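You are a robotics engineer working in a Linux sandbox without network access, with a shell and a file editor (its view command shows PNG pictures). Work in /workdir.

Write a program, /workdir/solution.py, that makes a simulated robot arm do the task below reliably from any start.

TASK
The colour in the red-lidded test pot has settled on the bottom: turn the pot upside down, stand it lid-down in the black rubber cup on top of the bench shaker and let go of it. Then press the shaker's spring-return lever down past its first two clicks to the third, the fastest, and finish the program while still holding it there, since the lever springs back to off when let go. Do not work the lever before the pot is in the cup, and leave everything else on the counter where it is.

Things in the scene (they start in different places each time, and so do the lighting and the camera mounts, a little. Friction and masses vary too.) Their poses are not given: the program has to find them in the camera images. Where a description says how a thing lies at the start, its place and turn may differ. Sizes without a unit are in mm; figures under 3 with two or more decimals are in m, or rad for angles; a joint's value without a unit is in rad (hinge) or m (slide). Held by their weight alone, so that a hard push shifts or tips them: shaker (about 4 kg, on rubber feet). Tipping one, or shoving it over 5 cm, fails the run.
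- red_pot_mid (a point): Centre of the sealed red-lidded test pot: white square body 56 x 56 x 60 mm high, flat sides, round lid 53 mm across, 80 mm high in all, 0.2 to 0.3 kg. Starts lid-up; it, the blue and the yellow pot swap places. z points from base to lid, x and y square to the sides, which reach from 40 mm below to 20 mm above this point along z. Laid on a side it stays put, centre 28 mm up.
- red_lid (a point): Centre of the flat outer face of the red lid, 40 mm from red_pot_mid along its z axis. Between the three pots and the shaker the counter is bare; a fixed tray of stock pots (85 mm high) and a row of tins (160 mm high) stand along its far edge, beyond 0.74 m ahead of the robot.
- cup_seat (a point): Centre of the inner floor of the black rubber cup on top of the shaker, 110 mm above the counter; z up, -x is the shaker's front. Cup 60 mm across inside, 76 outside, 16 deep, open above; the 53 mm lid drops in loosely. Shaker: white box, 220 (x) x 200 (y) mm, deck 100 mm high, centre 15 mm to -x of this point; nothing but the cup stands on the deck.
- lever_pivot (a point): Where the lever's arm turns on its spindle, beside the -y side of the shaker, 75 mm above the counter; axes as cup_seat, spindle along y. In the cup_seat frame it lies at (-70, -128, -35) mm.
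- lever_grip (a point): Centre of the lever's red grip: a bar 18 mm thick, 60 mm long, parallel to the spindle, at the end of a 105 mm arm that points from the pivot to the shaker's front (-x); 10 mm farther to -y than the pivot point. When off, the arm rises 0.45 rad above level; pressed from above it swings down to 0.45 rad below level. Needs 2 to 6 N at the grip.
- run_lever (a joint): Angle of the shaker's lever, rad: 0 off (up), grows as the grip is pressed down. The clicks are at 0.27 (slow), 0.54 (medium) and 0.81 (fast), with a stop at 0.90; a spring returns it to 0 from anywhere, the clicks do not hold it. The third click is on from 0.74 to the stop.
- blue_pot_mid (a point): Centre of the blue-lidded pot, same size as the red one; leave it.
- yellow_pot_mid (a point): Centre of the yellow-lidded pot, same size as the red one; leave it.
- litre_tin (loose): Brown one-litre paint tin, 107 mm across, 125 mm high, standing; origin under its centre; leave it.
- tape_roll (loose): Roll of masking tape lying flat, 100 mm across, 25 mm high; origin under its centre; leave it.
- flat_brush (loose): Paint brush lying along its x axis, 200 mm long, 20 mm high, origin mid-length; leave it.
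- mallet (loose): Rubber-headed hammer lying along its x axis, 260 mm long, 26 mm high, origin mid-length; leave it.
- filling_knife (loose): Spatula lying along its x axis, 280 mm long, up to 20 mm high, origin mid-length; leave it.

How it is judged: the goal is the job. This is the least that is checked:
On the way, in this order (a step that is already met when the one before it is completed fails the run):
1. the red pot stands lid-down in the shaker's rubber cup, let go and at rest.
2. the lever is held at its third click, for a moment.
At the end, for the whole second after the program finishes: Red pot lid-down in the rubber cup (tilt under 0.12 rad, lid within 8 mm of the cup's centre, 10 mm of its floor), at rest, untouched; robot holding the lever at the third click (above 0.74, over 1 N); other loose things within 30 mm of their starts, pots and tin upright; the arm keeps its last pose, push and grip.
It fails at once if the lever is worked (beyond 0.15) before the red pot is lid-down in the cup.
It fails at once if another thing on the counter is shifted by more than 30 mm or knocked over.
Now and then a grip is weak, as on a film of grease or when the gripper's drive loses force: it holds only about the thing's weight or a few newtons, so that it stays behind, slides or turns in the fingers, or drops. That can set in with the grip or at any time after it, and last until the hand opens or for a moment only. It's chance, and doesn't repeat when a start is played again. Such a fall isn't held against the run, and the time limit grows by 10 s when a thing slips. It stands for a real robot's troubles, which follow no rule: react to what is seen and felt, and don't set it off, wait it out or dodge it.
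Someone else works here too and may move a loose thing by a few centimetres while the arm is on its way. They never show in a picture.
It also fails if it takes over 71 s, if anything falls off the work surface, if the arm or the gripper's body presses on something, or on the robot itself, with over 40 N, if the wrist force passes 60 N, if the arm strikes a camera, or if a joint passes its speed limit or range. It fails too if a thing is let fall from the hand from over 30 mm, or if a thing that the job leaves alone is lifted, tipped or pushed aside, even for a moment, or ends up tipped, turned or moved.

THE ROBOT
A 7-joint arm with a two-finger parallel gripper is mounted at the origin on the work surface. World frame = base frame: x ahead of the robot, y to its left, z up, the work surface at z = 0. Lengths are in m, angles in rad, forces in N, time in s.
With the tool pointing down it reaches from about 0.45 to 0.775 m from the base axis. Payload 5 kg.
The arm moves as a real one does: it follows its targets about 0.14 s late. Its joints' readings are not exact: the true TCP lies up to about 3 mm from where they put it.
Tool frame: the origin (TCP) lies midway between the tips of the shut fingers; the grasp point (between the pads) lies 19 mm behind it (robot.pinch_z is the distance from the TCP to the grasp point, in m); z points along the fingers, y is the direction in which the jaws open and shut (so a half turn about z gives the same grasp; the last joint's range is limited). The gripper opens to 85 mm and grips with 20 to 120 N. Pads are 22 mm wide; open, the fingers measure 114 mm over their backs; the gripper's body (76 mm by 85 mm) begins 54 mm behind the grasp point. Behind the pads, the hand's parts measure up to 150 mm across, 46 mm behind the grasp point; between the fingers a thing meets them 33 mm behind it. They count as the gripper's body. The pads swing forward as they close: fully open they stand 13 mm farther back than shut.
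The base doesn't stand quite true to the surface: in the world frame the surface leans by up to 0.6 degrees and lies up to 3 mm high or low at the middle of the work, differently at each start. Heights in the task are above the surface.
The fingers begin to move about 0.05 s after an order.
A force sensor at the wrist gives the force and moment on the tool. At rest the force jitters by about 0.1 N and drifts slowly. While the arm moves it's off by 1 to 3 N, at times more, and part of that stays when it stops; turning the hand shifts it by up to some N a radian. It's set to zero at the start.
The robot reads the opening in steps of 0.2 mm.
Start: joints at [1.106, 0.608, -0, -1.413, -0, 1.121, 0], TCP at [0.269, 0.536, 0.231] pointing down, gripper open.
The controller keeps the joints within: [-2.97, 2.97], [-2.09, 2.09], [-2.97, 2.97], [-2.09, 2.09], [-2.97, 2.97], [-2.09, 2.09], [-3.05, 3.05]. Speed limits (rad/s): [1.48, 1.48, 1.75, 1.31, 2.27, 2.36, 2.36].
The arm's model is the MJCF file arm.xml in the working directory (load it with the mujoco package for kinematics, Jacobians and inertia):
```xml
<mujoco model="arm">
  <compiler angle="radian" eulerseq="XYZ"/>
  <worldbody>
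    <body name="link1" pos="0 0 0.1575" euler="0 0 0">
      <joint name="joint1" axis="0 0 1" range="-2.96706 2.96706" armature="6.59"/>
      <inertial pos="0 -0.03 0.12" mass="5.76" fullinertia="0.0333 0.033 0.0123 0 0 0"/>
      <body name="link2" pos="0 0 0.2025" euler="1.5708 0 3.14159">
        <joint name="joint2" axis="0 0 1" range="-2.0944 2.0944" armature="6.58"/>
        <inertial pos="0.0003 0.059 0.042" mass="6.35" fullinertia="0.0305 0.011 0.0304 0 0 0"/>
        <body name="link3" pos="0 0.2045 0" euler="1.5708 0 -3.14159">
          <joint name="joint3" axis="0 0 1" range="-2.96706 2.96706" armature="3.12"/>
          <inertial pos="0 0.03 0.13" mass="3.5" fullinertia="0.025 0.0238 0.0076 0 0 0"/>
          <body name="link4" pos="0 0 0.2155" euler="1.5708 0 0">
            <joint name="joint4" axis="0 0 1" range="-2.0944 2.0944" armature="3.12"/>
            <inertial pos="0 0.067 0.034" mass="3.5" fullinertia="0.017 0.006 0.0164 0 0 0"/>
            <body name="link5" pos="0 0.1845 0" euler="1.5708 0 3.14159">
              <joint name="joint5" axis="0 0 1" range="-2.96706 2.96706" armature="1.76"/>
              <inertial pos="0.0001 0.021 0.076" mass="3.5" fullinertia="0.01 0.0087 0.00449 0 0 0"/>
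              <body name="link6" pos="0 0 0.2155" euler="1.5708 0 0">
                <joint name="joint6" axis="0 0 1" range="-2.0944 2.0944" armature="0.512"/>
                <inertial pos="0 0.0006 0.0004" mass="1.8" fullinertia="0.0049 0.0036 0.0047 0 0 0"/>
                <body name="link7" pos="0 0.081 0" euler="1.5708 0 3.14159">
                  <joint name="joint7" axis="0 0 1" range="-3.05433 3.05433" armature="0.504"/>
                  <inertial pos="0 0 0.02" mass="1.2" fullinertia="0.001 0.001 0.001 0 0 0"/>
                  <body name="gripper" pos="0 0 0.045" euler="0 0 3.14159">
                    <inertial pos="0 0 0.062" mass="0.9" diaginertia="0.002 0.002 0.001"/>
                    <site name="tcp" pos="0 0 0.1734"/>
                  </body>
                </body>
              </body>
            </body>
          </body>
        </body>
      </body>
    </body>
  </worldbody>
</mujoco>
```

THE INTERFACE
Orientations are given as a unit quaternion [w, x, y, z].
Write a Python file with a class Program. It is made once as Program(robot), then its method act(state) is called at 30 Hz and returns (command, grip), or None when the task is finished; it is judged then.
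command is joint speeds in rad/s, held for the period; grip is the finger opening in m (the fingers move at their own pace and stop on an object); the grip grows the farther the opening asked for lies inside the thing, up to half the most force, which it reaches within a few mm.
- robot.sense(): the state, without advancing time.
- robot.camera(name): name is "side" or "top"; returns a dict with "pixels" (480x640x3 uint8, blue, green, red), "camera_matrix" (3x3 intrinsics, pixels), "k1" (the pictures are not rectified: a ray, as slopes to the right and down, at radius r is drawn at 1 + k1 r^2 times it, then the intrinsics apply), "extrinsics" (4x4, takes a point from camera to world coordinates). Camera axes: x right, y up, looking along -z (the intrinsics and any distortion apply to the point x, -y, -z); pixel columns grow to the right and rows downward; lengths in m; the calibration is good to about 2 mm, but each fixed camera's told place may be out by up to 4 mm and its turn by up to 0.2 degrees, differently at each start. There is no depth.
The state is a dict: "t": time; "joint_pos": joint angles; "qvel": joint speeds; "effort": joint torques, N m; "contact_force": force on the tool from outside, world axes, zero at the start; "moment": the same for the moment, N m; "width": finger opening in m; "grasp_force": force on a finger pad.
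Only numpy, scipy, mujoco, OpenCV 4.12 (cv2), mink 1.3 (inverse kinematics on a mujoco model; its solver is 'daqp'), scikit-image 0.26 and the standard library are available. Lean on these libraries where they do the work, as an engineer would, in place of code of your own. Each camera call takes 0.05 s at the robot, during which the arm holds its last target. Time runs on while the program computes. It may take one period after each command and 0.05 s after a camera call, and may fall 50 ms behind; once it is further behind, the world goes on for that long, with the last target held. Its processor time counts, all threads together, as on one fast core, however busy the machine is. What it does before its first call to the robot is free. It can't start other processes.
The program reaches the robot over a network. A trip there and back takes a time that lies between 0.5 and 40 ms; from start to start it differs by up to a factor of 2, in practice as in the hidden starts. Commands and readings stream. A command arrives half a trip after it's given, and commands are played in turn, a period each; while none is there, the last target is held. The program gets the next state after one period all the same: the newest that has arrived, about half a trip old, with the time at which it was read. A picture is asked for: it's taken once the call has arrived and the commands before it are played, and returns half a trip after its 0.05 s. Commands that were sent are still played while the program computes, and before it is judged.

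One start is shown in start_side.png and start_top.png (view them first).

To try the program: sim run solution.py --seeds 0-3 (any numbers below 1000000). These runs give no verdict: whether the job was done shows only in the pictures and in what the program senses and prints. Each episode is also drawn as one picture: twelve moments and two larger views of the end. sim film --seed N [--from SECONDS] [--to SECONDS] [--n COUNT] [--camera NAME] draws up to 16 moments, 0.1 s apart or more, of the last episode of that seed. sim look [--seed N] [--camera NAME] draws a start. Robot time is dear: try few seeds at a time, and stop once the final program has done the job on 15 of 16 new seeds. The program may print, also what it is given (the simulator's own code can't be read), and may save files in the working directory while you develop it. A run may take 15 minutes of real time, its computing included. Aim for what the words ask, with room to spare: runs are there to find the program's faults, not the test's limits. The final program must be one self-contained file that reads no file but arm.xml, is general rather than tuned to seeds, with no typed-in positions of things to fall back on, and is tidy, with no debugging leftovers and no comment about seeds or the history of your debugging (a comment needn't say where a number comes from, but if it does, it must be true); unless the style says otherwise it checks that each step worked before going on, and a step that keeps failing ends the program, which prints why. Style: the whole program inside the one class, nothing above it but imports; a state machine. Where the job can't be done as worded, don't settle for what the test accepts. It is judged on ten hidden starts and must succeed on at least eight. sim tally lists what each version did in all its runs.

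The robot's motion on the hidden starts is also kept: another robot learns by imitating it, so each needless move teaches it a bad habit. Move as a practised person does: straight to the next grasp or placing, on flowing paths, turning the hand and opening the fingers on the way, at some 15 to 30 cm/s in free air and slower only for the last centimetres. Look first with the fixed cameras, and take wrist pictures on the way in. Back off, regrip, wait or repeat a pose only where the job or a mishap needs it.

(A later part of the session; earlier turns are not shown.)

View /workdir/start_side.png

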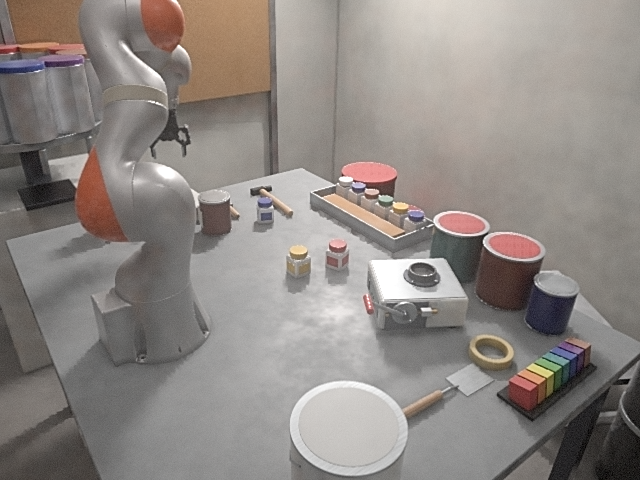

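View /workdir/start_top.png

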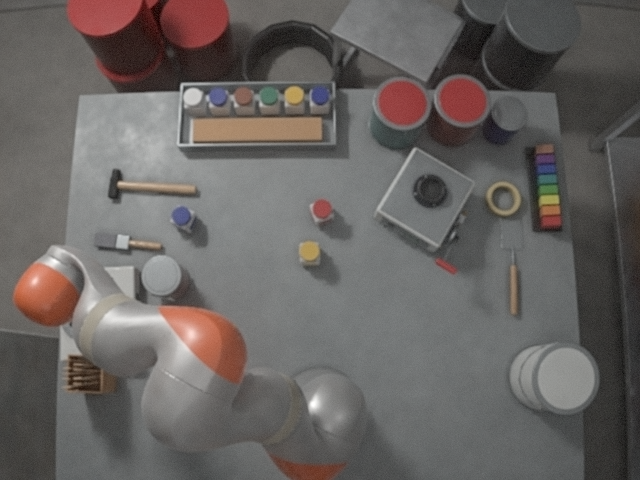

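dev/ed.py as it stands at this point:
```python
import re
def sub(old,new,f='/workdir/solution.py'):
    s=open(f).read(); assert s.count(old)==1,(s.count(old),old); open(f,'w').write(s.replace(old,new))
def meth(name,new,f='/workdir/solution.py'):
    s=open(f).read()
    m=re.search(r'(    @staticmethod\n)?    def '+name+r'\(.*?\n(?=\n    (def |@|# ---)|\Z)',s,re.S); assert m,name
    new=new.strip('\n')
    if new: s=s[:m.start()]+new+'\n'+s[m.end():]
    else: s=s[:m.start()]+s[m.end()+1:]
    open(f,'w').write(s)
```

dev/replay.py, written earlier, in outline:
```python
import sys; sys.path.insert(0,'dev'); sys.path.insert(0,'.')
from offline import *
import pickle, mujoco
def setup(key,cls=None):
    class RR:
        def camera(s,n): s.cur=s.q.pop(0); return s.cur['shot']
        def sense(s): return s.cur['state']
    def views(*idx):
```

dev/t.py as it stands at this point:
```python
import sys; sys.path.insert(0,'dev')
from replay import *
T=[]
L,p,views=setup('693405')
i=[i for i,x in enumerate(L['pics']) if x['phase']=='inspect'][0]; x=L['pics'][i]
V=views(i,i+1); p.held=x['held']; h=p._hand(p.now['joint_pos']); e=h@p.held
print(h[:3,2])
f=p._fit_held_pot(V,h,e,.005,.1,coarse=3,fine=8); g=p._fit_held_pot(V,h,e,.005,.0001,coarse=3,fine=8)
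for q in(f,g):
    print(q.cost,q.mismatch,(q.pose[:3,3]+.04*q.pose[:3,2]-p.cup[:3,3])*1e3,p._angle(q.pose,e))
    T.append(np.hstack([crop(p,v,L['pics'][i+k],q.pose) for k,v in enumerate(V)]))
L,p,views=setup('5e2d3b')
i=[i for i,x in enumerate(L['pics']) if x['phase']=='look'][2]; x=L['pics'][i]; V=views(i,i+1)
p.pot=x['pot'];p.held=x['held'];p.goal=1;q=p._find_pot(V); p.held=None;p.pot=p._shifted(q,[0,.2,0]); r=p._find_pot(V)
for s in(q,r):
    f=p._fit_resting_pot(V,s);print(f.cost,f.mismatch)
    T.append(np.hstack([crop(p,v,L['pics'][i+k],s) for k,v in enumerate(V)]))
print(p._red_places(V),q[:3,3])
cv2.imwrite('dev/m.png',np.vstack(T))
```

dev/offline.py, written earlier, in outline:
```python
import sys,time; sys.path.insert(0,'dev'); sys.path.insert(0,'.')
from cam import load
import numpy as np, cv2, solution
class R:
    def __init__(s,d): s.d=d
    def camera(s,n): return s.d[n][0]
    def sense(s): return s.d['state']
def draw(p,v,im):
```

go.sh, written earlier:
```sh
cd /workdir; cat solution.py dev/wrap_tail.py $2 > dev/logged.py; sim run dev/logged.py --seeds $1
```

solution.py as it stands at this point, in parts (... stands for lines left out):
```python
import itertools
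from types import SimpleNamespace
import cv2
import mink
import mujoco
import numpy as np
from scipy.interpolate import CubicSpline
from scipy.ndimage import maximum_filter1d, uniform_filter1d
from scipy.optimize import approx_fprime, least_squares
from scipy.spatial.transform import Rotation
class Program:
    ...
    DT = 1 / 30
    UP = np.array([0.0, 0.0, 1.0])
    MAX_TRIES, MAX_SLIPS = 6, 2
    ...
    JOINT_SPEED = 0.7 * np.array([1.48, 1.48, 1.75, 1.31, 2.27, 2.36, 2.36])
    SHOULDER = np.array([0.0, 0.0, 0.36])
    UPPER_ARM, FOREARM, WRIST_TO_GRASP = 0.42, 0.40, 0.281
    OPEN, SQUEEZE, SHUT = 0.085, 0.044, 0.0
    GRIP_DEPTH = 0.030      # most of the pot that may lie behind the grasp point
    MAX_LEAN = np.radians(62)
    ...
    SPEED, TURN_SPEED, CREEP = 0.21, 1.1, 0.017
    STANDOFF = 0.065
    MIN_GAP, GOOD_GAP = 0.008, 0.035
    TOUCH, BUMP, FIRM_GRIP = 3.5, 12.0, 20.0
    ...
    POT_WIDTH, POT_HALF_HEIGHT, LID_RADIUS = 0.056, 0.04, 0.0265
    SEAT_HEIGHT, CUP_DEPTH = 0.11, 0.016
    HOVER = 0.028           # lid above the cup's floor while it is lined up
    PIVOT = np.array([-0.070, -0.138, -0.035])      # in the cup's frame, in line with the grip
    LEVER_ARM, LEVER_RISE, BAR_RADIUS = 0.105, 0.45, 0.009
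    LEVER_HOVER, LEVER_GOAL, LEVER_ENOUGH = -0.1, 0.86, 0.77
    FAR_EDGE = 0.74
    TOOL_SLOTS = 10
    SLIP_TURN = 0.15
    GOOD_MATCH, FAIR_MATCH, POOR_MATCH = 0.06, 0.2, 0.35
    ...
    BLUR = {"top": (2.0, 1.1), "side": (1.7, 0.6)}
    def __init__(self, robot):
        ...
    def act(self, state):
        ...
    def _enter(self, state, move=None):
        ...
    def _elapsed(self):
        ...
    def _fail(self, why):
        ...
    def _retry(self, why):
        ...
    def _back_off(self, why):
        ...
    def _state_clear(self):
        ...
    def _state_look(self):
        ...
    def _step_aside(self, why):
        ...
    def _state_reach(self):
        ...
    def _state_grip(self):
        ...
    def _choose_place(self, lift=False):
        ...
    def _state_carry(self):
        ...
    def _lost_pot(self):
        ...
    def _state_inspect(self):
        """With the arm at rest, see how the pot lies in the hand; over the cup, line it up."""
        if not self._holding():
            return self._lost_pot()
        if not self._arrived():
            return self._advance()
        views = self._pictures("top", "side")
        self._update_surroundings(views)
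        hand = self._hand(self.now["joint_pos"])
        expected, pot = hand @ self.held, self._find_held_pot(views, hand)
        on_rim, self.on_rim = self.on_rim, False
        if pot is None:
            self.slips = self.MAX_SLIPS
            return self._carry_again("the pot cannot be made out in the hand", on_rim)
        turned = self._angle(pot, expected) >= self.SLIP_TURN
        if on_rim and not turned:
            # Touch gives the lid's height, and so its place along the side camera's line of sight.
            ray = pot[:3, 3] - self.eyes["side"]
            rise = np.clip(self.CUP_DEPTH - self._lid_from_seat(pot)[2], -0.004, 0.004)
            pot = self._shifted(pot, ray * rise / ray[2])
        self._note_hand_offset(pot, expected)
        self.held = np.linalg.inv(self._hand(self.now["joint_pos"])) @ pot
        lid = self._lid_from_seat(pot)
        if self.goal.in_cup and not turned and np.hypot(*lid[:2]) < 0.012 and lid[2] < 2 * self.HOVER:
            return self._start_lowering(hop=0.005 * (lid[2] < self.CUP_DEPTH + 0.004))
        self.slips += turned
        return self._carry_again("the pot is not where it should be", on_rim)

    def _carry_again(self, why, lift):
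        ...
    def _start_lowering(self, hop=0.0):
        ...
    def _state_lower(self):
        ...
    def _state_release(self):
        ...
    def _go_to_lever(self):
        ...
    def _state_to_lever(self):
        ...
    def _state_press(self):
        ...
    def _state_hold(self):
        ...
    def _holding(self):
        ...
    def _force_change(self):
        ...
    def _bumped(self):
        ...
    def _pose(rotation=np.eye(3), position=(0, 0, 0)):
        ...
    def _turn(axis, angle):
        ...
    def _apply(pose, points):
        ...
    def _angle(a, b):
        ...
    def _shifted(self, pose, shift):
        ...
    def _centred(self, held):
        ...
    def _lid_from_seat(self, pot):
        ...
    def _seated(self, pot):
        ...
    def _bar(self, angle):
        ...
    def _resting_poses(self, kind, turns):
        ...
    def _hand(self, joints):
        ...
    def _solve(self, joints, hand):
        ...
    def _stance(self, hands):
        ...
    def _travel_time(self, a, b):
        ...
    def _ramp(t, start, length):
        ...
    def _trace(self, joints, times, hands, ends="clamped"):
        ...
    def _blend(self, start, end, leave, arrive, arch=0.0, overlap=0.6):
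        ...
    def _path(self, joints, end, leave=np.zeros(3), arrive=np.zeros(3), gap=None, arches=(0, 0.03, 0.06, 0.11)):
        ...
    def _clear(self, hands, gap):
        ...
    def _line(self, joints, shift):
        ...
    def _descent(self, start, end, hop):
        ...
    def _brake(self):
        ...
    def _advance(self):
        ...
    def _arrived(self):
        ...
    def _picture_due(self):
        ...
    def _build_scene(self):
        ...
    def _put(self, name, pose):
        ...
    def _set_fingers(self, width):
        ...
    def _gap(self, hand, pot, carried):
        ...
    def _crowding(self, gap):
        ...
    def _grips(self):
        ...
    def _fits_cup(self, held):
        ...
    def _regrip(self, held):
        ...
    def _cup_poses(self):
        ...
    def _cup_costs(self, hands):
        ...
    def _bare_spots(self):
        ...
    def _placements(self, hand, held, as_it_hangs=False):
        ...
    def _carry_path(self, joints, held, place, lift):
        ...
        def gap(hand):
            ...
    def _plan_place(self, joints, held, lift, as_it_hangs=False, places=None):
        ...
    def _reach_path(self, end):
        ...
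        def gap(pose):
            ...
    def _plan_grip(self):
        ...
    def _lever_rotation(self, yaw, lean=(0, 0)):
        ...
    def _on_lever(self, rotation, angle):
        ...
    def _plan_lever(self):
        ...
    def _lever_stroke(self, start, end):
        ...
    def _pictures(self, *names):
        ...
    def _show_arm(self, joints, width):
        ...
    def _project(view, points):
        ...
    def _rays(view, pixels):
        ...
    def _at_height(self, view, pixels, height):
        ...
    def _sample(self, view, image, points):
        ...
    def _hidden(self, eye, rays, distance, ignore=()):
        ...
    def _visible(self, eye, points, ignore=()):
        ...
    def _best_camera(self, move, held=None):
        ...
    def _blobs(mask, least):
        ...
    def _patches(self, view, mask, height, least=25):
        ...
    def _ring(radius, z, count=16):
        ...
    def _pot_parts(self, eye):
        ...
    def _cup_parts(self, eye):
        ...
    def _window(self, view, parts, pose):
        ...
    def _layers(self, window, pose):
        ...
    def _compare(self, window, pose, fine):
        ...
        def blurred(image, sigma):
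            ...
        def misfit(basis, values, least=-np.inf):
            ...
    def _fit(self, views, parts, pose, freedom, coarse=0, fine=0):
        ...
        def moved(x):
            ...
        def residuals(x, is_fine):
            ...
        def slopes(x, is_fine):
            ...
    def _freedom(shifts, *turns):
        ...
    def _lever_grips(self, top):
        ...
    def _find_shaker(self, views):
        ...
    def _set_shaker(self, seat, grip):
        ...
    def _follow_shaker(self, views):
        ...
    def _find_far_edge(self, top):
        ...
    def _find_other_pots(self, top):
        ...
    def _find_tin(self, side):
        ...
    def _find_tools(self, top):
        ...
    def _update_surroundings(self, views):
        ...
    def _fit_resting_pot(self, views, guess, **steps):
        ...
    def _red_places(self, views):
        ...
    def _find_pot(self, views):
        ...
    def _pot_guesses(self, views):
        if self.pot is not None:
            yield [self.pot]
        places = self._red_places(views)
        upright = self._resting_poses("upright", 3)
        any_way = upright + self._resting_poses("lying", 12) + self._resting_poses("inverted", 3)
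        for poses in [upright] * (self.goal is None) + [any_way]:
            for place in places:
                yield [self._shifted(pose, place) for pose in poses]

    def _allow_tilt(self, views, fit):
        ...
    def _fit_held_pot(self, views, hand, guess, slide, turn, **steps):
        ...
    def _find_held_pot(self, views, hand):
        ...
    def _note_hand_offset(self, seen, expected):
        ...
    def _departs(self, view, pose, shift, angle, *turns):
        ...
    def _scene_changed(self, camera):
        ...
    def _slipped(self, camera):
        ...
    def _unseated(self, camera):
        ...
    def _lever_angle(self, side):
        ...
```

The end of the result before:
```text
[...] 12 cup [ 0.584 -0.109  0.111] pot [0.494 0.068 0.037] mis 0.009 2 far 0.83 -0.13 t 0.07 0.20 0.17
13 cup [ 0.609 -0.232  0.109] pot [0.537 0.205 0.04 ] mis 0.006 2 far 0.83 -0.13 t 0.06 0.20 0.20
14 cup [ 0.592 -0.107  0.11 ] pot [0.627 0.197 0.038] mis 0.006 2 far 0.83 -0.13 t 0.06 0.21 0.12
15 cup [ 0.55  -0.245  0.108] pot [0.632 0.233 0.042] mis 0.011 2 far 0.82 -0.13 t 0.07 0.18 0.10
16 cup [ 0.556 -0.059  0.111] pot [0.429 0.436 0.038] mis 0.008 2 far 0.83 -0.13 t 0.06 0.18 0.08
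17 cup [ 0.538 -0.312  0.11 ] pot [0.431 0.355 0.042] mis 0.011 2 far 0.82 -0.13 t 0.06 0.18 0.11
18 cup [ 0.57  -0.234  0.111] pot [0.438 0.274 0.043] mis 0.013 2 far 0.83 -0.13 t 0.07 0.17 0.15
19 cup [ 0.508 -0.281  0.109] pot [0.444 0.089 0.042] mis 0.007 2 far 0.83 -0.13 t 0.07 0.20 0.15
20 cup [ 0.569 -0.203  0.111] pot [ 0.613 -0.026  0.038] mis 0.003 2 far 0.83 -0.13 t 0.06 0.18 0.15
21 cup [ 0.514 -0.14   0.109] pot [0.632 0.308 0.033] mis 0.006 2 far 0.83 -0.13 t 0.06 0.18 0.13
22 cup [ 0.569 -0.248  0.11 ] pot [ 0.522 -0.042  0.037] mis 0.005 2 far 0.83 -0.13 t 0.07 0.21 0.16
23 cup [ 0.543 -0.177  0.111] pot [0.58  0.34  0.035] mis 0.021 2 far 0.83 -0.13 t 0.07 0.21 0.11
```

```bash
cd /workdir; cat > dev/e9.py <<'E'
from ed import *
sub('-0.004, 0.004)','-0.007, 0.007)')
sub('''        places = self._red_places(views)
        upright''','''        if self.goal is not None and self.goal.in_cup:
            yield self._cup_poses()[:6:2]
        places = self._red_places(views)
        upright''')
E
cd dev; python e9.py; cd ..
cat > dev/fault_t.py <<'E'

_L=Program
class Program(_L):
    KIND,CUP,FRAC,TICKS,FORCE=@@
    n=0; on=False; over=False; w=.0552
    def act(s,st):
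        if s.KIND=='rim' and s.state=='carry' and s.goal.in_cup and not s.over:
            s.over=True; s.bias=np.array([.004,.004,-.003])*s.FRAC
        out=super().act(st)
        if out is None or s.over or s.KIND=='rim': return out
        if not s.on and s.state=='carry' and s.goal.in_cup==s.CUP and s.move.t>s.FRAC*s.move.duration: s.on=True; print('%.2f FAULT'%st['t'])
        if s.on:
            s.n+=1
            if s.n>s.TICKS or out[1]>.08: s.over=True; return out
            if s.KIND=='drop': return out[0],.062
            s.w+=np.clip((st['grasp_force']-s.FORCE)*6e-6,-2e-5,1.5e-4)
            if s.n%15==0: print('   force %.1f width %.1f'%(st['grasp_force'],st['width']*1e3))
            return out[0],s.w
        return out
    def _find_held_pot(s,v,h):
        q=super()._find_held_pot(v,h)
        return s._shifted(q,s.bias) if s.KIND=='rim' and q is not None and s.over else q
E
f(){ sed "s/@@/$2/" dev/fault_t.py > dev/fault.py; echo "=== $2"; bash dev/go.sh $1 dev/fault.py | grep -vE "  fit |grip>carry|reach>grip|carry>lower|release>look|carry>inspect|to_lever>press|press>hold|hold>done|printed|run$"; }
declare -f f > dev/f.sh
f 13 "'drop',False,.5,8,0"; f 14 "'drop',True,.55,8,0"; f 15 "'weak',True,.2,999,2.5"; f 16 "'rim',True,1.2,0,0"
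```

```text
=== 'drop',False,.5,8,0
seed 13: ran (20.97 s, 1.6 s of it while the program computed)
  peaks (forces smoothed over 0.04 s; joint_speed as a share of its limit): {'wrist_N': 23.49, 'joint_speed': 0.7}; upsets: ['red_pot was moved 32 mm at 1.7 s']
     0.00 look>reach cpu 0.46 pot [0.537 0.205 0.04 ] zz 1.00 off [0. 0. 0.]
    2.1 s: something was moved
     2.09 reach>clear cpu 0.04 
     2.58 clear>look cpu 0.00 
     2.62 look>reach cpu 0.34 pot [0.52  0.178 0.04 ] zz 1.00 off [0. 0. 0.]
    5.30 FAULT
    5.5 s: the pot slipped out of the fingers
     5.47 carry>clear cpu 0.00 
     6.03 clear>look cpu 0.00 
     6.07 look>reach cpu 0.81 pot [0.519 0.117 0.02 ] zz 0.00 off [0. 0. 0.]
    13.28 inspect>lower cpu 0.13 
    15.07 lower>release cpu 0.00 height 0.6 dF [ 0.5 -0.4 11.9]
    15.28 release>to_lever cpu 0.02 
    Done: the pot is in the cup and the lever is held at 0.83 rad with 4.1 N.
    log f9b251
seed 13 drawn, picture: /workdir/pics/film_39_13.png
=== 'drop',True,.55,8,0
seed 14: ran (23.09 s, 2.62 s of it while the program computed)
  peaks (forces smoothed over 0.04 s; joint_speed as a share of its limit): {'wrist_N': 15.54, 'joint_speed': 0.69}
     0.00 look>reach cpu 0.43 pot [0.627 0.197 0.038] zz 1.00 off [0. 0. 0.]
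     6.45 lower>release cpu 0.00 height 6.3 dF [-1.   0.6 10.7]
     6.68 look>reach cpu 0.19 pot [0.627 0.201 0.026] zz -0.00 off [-0.5  5.6 -1.9]
    10.88 FAULT
    11.1 s: the pot slipped out of the fingers
    11.05 carry>clear cpu 0.00 
    11.58 clear>look cpu 0.00 
    11.7 s: no clear way to grip the pot
    11.62 look>clear cpu 1.36 pot [ 0.522 -0.056  0.126] zz 0.00 off [-0.5  5.6 -1.9]
    14.33 clear>look cpu 0.00 
    14.5 s: no clear way to grip the pot
    14.37 look>clear cpu 0.24 pot [ 0.521 -0.055  0.126] zz 0.00 off [-0.5  5.6 -1.9]
    16.11 clear>look cpu 0.00 
    16.2 s: no clear way to grip the pot
    16.14 look>clear cpu 0.22 pot [ 0.521 -0.055  0.126] zz 0.00 off [-0.5  5.6 -1.9]
    17.88 clear>look cpu 0.00 
    18.0 s: no clear way to grip the pot
    17.92 look>clear cpu 0.24 pot [ 0.521 -0.055  0.126] zz 0.00 off [-0.5  5.6 -1.9]
    19.67 clear>look cpu 0.00 
    19.8 s: no clear way to grip the pot
    19.70 look>clear cpu 0.22 pot [ 0.521 -0.055  0.126] zz 0.00 off [-0.5  5.6 -1.9]
    21.45 clear>look cpu 0.00 
    21.6 s: no clear way to grip the pot
    Giving up at 21.6 s: no clear way to grip the pot, 6 times
    21.48 look>failed cpu 0.22 pot [ 0.521 -0.055  0.126] zz 0.00 off [-0.5  5.6 -1.9]
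    log 78cced
seed 14 drawn, picture: /workdir/pics/film_40_14.png
=== 'weak',True,.2,999,2.5
seed 15: ran (37.07 s, 3.73 s of it while the program computed)
  peaks (forces smoothed over 0.04 s; joint_speed as a share of its limit): {'wrist_N': 27.03, 'joint_speed': 0.7}
     0.00 look>reach cpu 0.40 pot [0.632 0.233 0.042] zz 1.00 off [0. 0. 0.]
     6.91 lower>release cpu 0.00 height 4.0 dF [-0.7  1.2  5.8]
     7.14 look>reach cpu 0.13 pot [0.619 0.155 0.03 ] zz 0.00 off [-1.  -0.5 -0.3]
    9.87 FAULT
       force 0.4 width 56.1
       force 0.0 width 55.9
       force 0.0 width 55.6
       force 0.0 width 55.4
    12.1 s: the pot cannot be made out in the hand
    12.00 inspect>carry cpu 0.67 
       force 0.0 width 55.2
       force 0.0 width 55.0
       force 0.0 width 54.8
       force 0.0 width 54.6
       force 0.0 width 54.4
    15.46 lower>release cpu 0.00 height 13.2 dF [-0.8  2.  11.2]
    15.69 look>reach cpu 3.11 pot [ 0.576 -0.05   0.029] zz 0.00 off [-1.  -0.5 -0.3]
    22.59 lower>release cpu 0.00 height 4.3 dF [-4.1  2.2 21.8]
    22.82 look>reach cpu 0.13 pot [0.58  0.154 0.03 ] zz -0.00 off [-1.  -0.5 -0.3]
    27.81 inspect>lower cpu 0.11 
    28.9 s: the lid caught on the cup's rim
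    28.89 lower>inspect cpu 0.00 height 13.1 dF [0.7 1.1 6.9]
    28.99 inspect>lower cpu 0.11 
    30.99 lower>release cpu 0.00 height 1.5 dF [ 0.5  3.1 11.6]
    31.19 release>to_lever cpu 0.02 
    Done: the pot is in the cup and the lever is held at 0.78 rad with 3.8 N.
    log 2b0bc3
seed 15 drawn, picture: /workdir/pics/film_41_15.png
=== 'rim',True,1.2,0,0
seed 16: ran (22.32 s, 0.85 s of it while the program computed)
  peaks (forces smoothed over 0.04 s; joint_speed as a share of its limit): {'wrist_N': 17.03, 'joint_speed': 0.71}; upsets: ['red_pot was moved 20 mm at 0.8 s']
     0.00 look>reach cpu 0.36 pot [0.429 0.436 0.038] zz 1.00 off [0. 0. 0.]
    1.6 s: something was moved
     1.53 reach>clear cpu 0.03 
     2.08 clear>look cpu 0.00 
     2.12 look>reach cpu 0.16 pot [0.45  0.437 0.035] zz 1.00 off [0. 0. 0.]
     7.28 lower>release cpu 0.00 height 5.3 dF [-1.8  1.3  9.2]
     7.51 look>reach cpu 0.14 pot [0.536 0.425 0.027] zz -0.00 off [ 0.6 -0.4 -6.7]
    12.80 inspect>lower cpu 0.14 
    13.9 s: the lid caught on the cup's rim
    13.87 lower>inspect cpu 0.00 height 12.4 dF [0.6 3.4 9.2]
    13.90 inspect>lower cpu 0.13 
    14.1 s: the lid caught on the cup's rim
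    14.13 lower>inspect cpu 0.00 height 16.2 dF [-0.5  1.7  5.6]
    14.17 inspect>lower cpu 0.09 
    14.4 s: the lid caught on the cup's rim
    14.38 lower>inspect cpu 0.00 height 16.0 dF [0.  0.8 3.9]
    14.41 inspect>lower cpu 0.10 
    16.42 lower>release cpu 0.00 height 0.5 dF [-0.3  3.3 11.7]
    16.62 release>to_lever cpu 0.02 
    Done: the pot is in the cup and the lever is held at 0.80 rad with 3.3 N.
    log 2a699e
seed 16 drawn, picture: /workdir/pics/film_42_16.png
```

View /workdir/pics/film_40_14.png

```bash
cd /workdir; sim film --seed 15 --from 9.5 --to 21 --n 16
```

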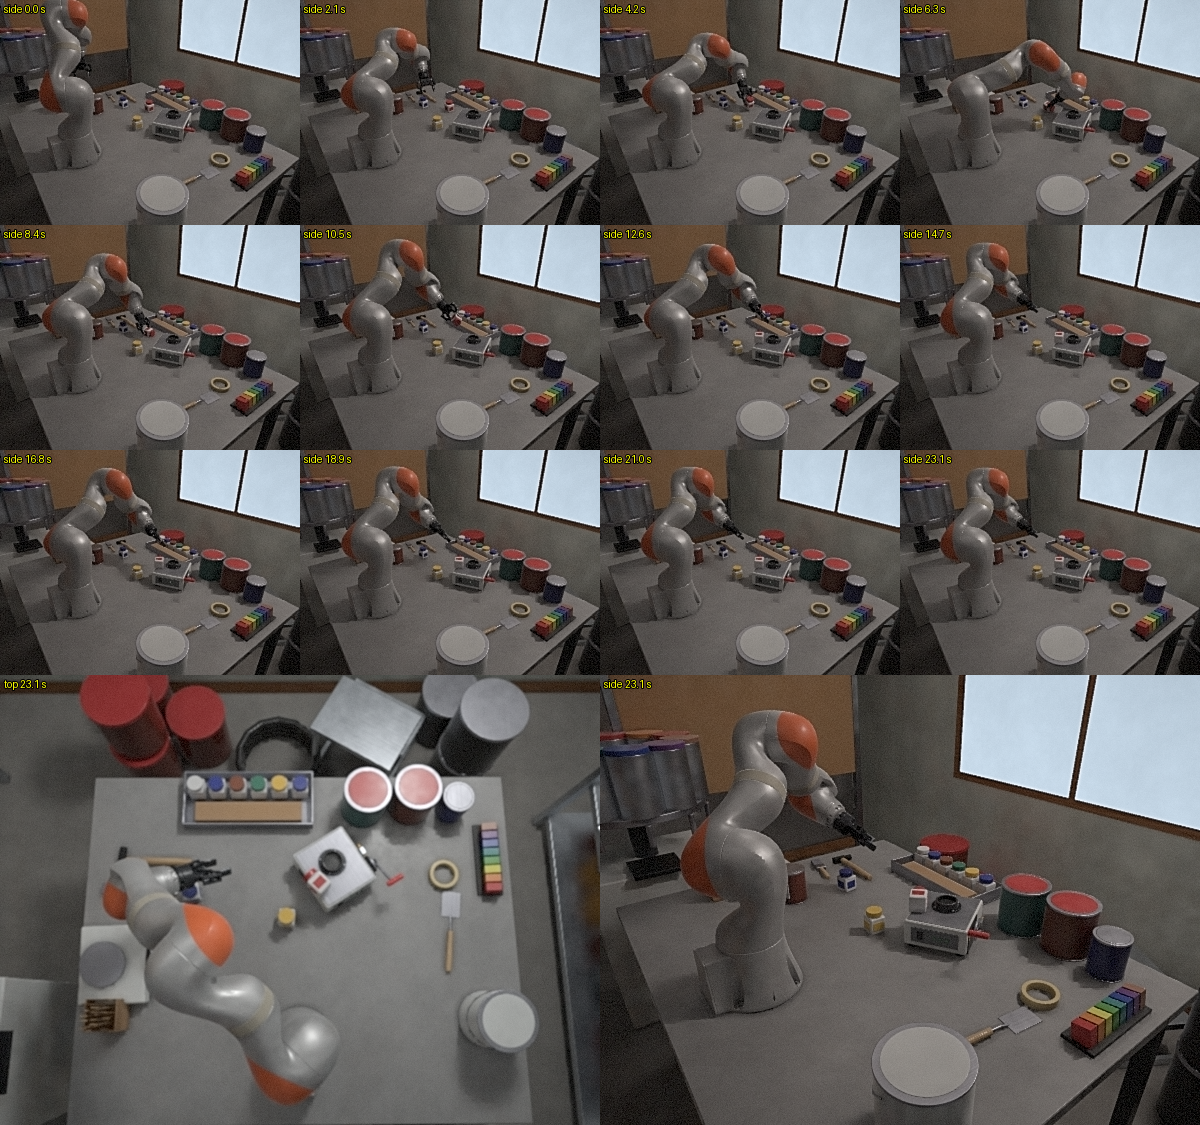

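```text
picture: /workdir/pics/part_0_15.png
```

View /workdir/pics/part_0_15.png

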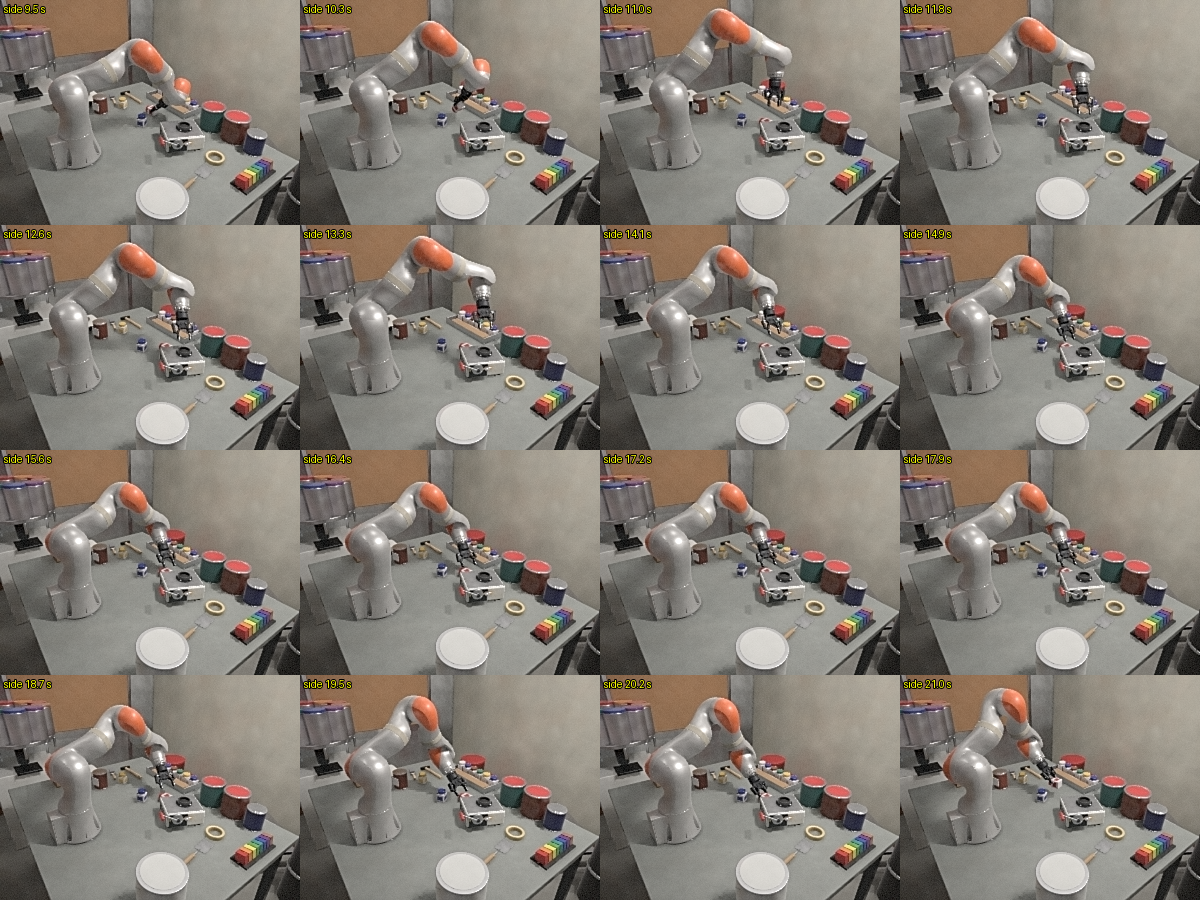

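```bash
cd /workdir; cat > dev/t.py <<'E'
import sys; sys.path.insert(0,'dev')
from replay import *
T=[]
L,p,views=setup('2b0bc3')
for f in L['fits']:
    if f[0]>22 and f[4]: print('%.1f'%f[0],f[1],f[2],(f[4]['pose']-f[3])[:3,3]*1e3,'%.3f %.3f'%(p._angle(f[4]['pose'],f[3]),f[4]['mismatch']),f[4]['cameras'],(f[4]['pose'][:3,3]+.04*f[4]['pose'][:3,2]-p.cup[:3,3])*1e3)
I=[i for i,x in enumerate(L['pics']) if x['phase']=='inspect' and x['state']['t']>22][::2]
for i in I:
    x=L['pics'][i];V=views(i,i+1); p.held=x['held']; h=p._hand(p.now['joint_pos']); q=p._find_held_pot(V,h)
    T.append(np.hstack([crop(p,v,L['pics'][i+k],q) for k,v in enumerate(V)])); print(x['cup'][:3,3],[g.centre for g in p._lever_grips(V[0])],p._apply(p.cup,p._bar(0)))
V=views(0,1); row=[]
for k,v in enumerate(V):
    c=np.round(p._project(v,p.cup[:3,3])).astype(int)-32; im=cv2.resize(L['pics'][k]['shot']['pixels'][c[1]:c[1]+64,c[0]:c[0]+64],None,fx=6,fy=6,interpolation=cv2.INTER_CUBIC);o=im.copy()
    for s,_ in p._cup_parts(0): cv2.polylines(o,[cv2.convexHull(((p._project(v,p._apply(p.cup,s))-c+.5)*6).astype(np.int32))],True,(0,255,0),1)
    row+=[im,o]
T.append(np.hstack(row))
cv2.imwrite('dev/m.png',np.vstack(T))
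for k in L['ticks']:
    if 28.6<k['t']<29.2: print(round(k['t'],2),k['contact_force'],k['moment'],p._hand(k['joint_pos'])[:3,3])
E
python dev/t.py
```

View /workdir/dev/m.png

```text
22.9 look ['top', 'side'] [ 0.446 -1.303 -0.901] 0.045 0.055 2 [ 11.106 433.61  -78.653]
22.9 look ['top', 'side'] [0.004 0.113 0.118] 0.005 0.055 2 [ 10.941 433.628 -78.535]
27.9 inspect ['top', 'side'] [ 1.234  3.659 -1.531] 0.019 0.040 2 [ 1.582  4.376 26.559]
27.9 inspect ['top', 'side'] [ 0.007 -0.129 -0.249] 0.001 0.037 2 [ 1.233  3.63  26.303]
29.1 inspect ['top', 'side'] [ 0.609  0.719 -0.195] 0.031 0.036 2 [ 1.4    1.999 12.558]
29.1 inspect ['top', 'side'] [ 0.273  0.129 -0.65 ] 0.002 0.031 2 [ 1.099  1.132 11.889]
31.7 to_lever ['side'] [-0.798  0.327 -0.41 ] 0.027 0.024 1 [-1.892  0.344  1.069]
[ 0.55  -0.245  0.108] [array([ 0.344, -0.298,  0.119]), array([ 0.502, -0.635,  0.119])] [ 0.342 -0.299  0.119]
[ 0.55  -0.245  0.108] [array([ 0.344, -0.298,  0.119])] [ 0.342 -0.299  0.119]
28.62 [-1.108 -0.857 -1.578] [ 1.035 -0.624 -0.028] [ 0.553 -0.242  0.187]
28.66 [-1.437 -0.679 -1.207] [ 1.038 -0.613 -0.029] [ 0.553 -0.242  0.186]
28.69 [-1.105 -1.11  -0.824] [ 1.033 -0.622 -0.027] [ 0.553 -0.242  0.186]
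28.73 [-1.107 -1.256 -1.307] [ 1.038 -0.615 -0.025] [ 0.553 -0.242  0.185]
28.76 [-0.868 -1.477 -1.156] [ 1.045 -0.619 -0.022] [ 0.553 -0.242  0.184]
28.79 [-1.277 -1.628 -1.317] [ 1.042 -0.608 -0.025] [ 0.553 -0.242  0.184]
28.82 [-0.897 -1.051 -1.752] [ 1.032 -0.617 -0.032] [ 0.553 -0.242  0.183]
28.86 [-0.792 -0.651 -1.311] [ 1.031 -0.605 -0.032] [ 0.553 -0.242  0.183]
28.89 [-0.028 -0.043  5.444] [ 0.326 -0.062 -0.06 ] [ 0.553 -0.242  0.182]
28.93 [-0.58   0.373  9.467] [-0.077  0.228 -0.112] [ 0.553 -0.242  0.182]
28.96 [ 1.986 -0.456 -4.253] [ 1.417 -1.245  0.237] [ 0.553 -0.242  0.181]
28.99 [ 1.514 -0.344 -3.303] [ 1.32  -1.129  0.196] [ 0.553 -0.242  0.181]
```

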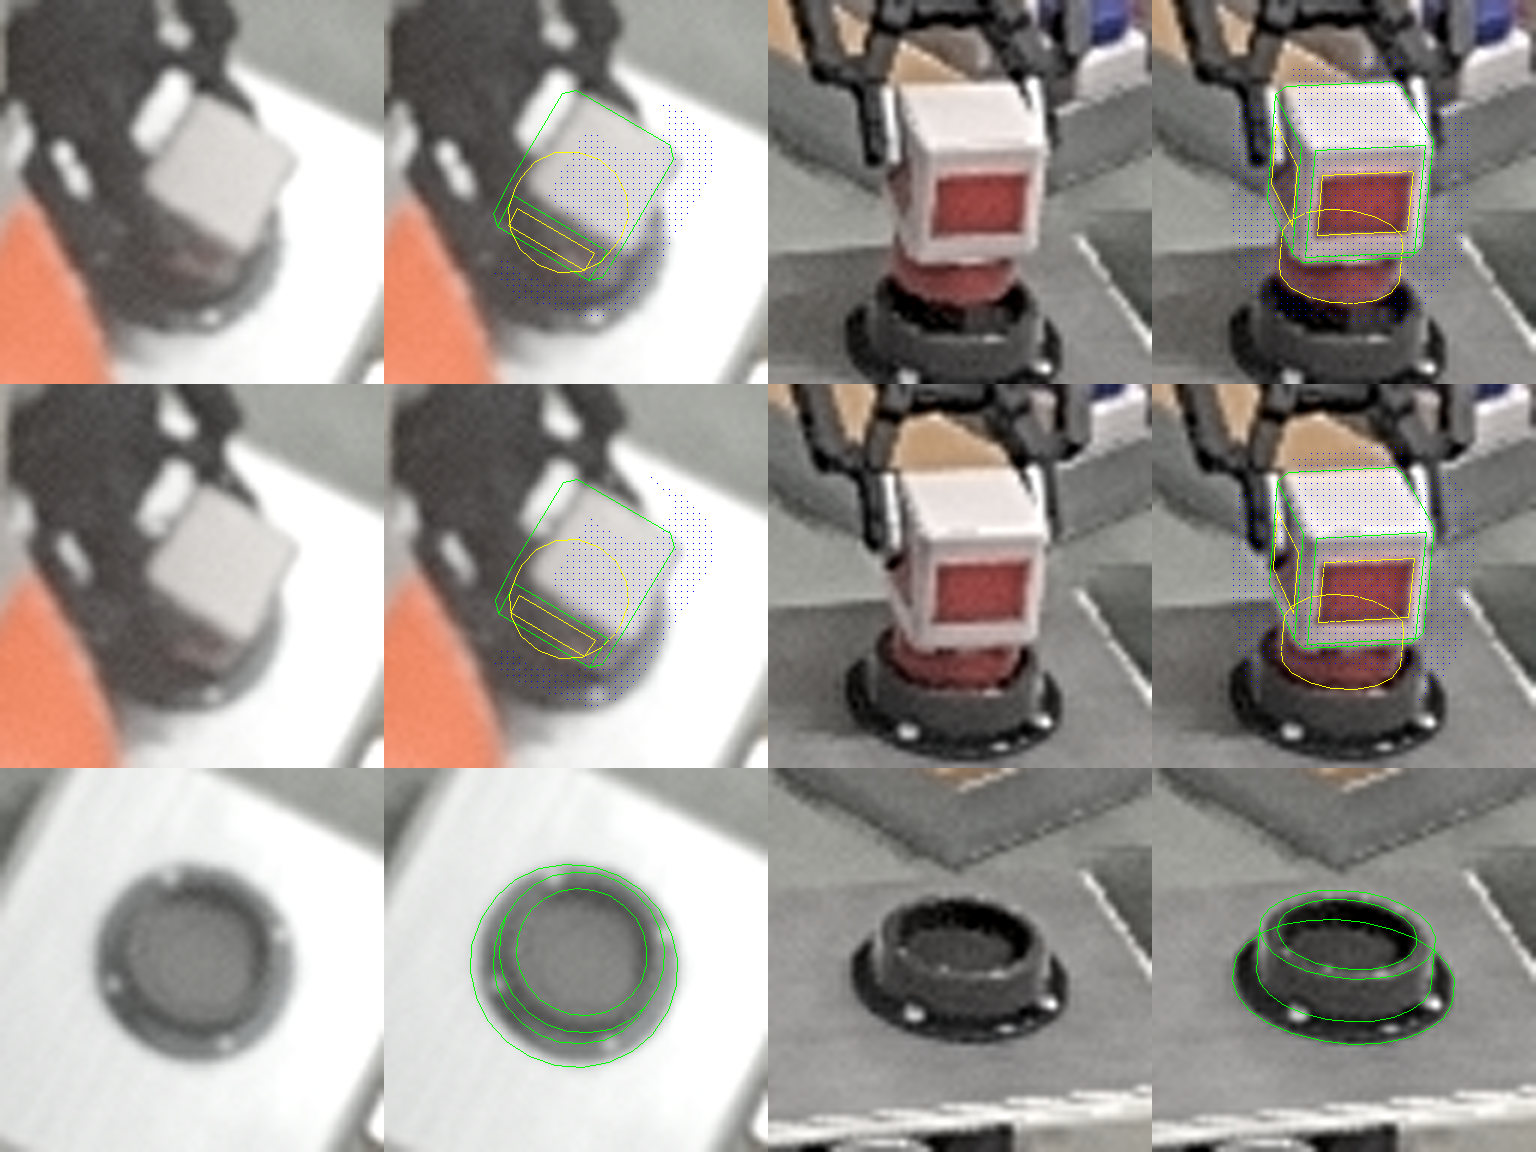

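```bash
cd /workdir; cat > dev/cupfit.py <<'E'
import sys; sys.path.insert(0,'dev')
from offline import *
from scipy.ndimage import map_coordinates
def contour(p,v,seat):
    for it in range(3):
        a=np.linspace(0,2*np.pi,48,endpoint=False); r=np.linspace(.04,.058,37); U=np.c_[np.cos(a),np.sin(a),0*a]
        P=seat+[0,0,-.0075]+U[:,None]*r[:,None]; uv=p._project(v,P); g=map_coordinates(v.grey,[uv[...,1],uv[...,0]],order=3)
        d=np.maximum(np.gradient(g,axis=1),0)**3; e=(d*r).sum(1)/d.sum(1); x=np.linalg.lstsq(np.c_[U[:,:2],np.ones(48)],e,rcond=None)[0]; seat=seat+[x[0],x[1],0]
    return seat,x[2]
rng=np.random.default_rng(0)
for i in range(24):
    d=load(i); p=solution.Program(R(d)); V=p._pictures('top','side'); p._find_shaker(V); s=p.cup[:3,3]; p._put('shaker',p._pose(position=[0,0,-1]))
    c,r=contour(p,V[0],s); out=''
    for v in V:
        E=np.array([p._fit([v],p._cup_parts,p._pose(position=s+[*rng.uniform(-.004,.004,2),0]),p._freedom([.008,.008,0]),fine=12).pose[:2,3]-s[:2] for k in range(5)])*1e3
        out+=' %s mean %s sd %s'%(v.name,E.mean(0).round(1),E.std(0).round(1))
    print(i,'contour',((c-s)*1e3)[:2].round(1),round(r*1e3,1),out)
E
OMP_NUM_THREADS=1 python dev/cupfit.py
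```

```text
0 contour [-0.  -0.1] 47.5  top mean [ 0. -0.] sd [0. 0.] side mean [-0.1 -0. ] sd [0. 0.]
1 contour [ 0.2 -0.7] 47.7  top mean [ 0. -0.] sd [0. 0.] side mean [-0.  -0.1] sd [0. 0.]
2 contour [ 0.3 -0.4] 47.6  top mean [-0.  0.] sd [0. 0.] side mean [-0.  0.] sd [0. 0.]
3 contour [0.1 0.2] 47.8  top mean [-0. -0.] sd [0. 0.] side mean [-0.1 -0. ] sd [0. 0.]
4 contour [ 0.  -0.2] 47.6  top mean [-0. -0.] sd [0. 0.] side mean [0.  0.1] sd [0.  0.1]
5 contour [ 0.  -0.1] 47.7  top mean [ 0. -0.] sd [0. 0.] side mean [-0.  -0.1] sd [0. 0.]
6 contour [-0.6  0. ] 48.0  top mean [ 0. -0.] sd [0. 0.] side mean [-0.  -0.1] sd [0.  0.1]
7 contour [0.4 0.8] 47.6  top mean [-0.2 -0.1] sd [0.1 0. ] side mean [-0.1  0.1] sd [0. 0.]
8 contour [0.3 0.3] 47.6  top mean [-0. -0.] sd [0. 0.] side mean [0.  0.1] sd [0.1 0. ]
9 contour [-0.   0.1] 47.4  top mean [ 0. -0.] sd [0. 0.] side mean [-0.  0.] sd [0. 0.]
10 contour [-0.2  0.1] 47.8  top mean [0. 0.] sd [0. 0.] side mean [0.1 0.2] sd [0.1 0.1]
11 contour [-0.3 -0.2] 47.3  top mean [-0. -0.] sd [0. 0.] side mean [0.  0.1] sd [0. 0.]
12 contour [-0.  -0.3] 47.4  top mean [0. 0.] sd [0. 0.] side mean [-0.1 -0.1] sd [0.  0.1]
13 contour [-0.1  0.4] 47.7  top mean [ 0. -0.] sd [0. 0.] side mean [-0. -0.] sd [0. 0.]
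14 contour [ 1.4 -1.1] 47.2  top mean [0. 0.] sd [0. 0.] side mean [-0. -0.] sd [0. 0.]
15 contour [ 0.7 -2.1] 46.3  top mean [-0.1  0.1] sd [0.1 0.1] side mean [-0. -0.] sd [0.1 0.1]
16 contour [ 0.  -0.6] 47.2  top mean [-0.  0.] sd [0. 0.] side mean [ 0.2 -0.1] sd [0.  0.1]
17 contour [0.5 0.1] 48.1  top mean [-0.  0.] sd [0. 0.] side mean [ 0.1 -0.1] sd [0.  0.1]
18 contour [-0.  -0.1] 47.3  top mean [0. 0.] sd [0. 0.] side mean [0. 0.] sd [0.1 0.1]
19 contour [-0.3 -1.5] 47.2  top mean [ 0. -0.] sd [0. 0.] side mean [0.1 0. ] sd [0.1 0.1]
20 contour [-0.4 -0.2] 47.5  top mean [-0.  0.] sd [0. 0.] side mean [-0. -0.] sd [0. 0.]
21 contour [0.7 0.7] 47.8  top mean [-0. -0.] sd [0.1 0. ] side mean [-0.   0.2] sd [0. 0.]
22 contour [0.3 0.9] 47.6  top mean [-0. -0.] sd [0.1 0. ] side mean [-0.  0.] sd [0.1 0. ]
23 contour [ 1.5 -0.4] 46.7  top mean [0. 0.] sd [0.1 0. ] side mean [0.  0.1] sd [0. 0.]
```

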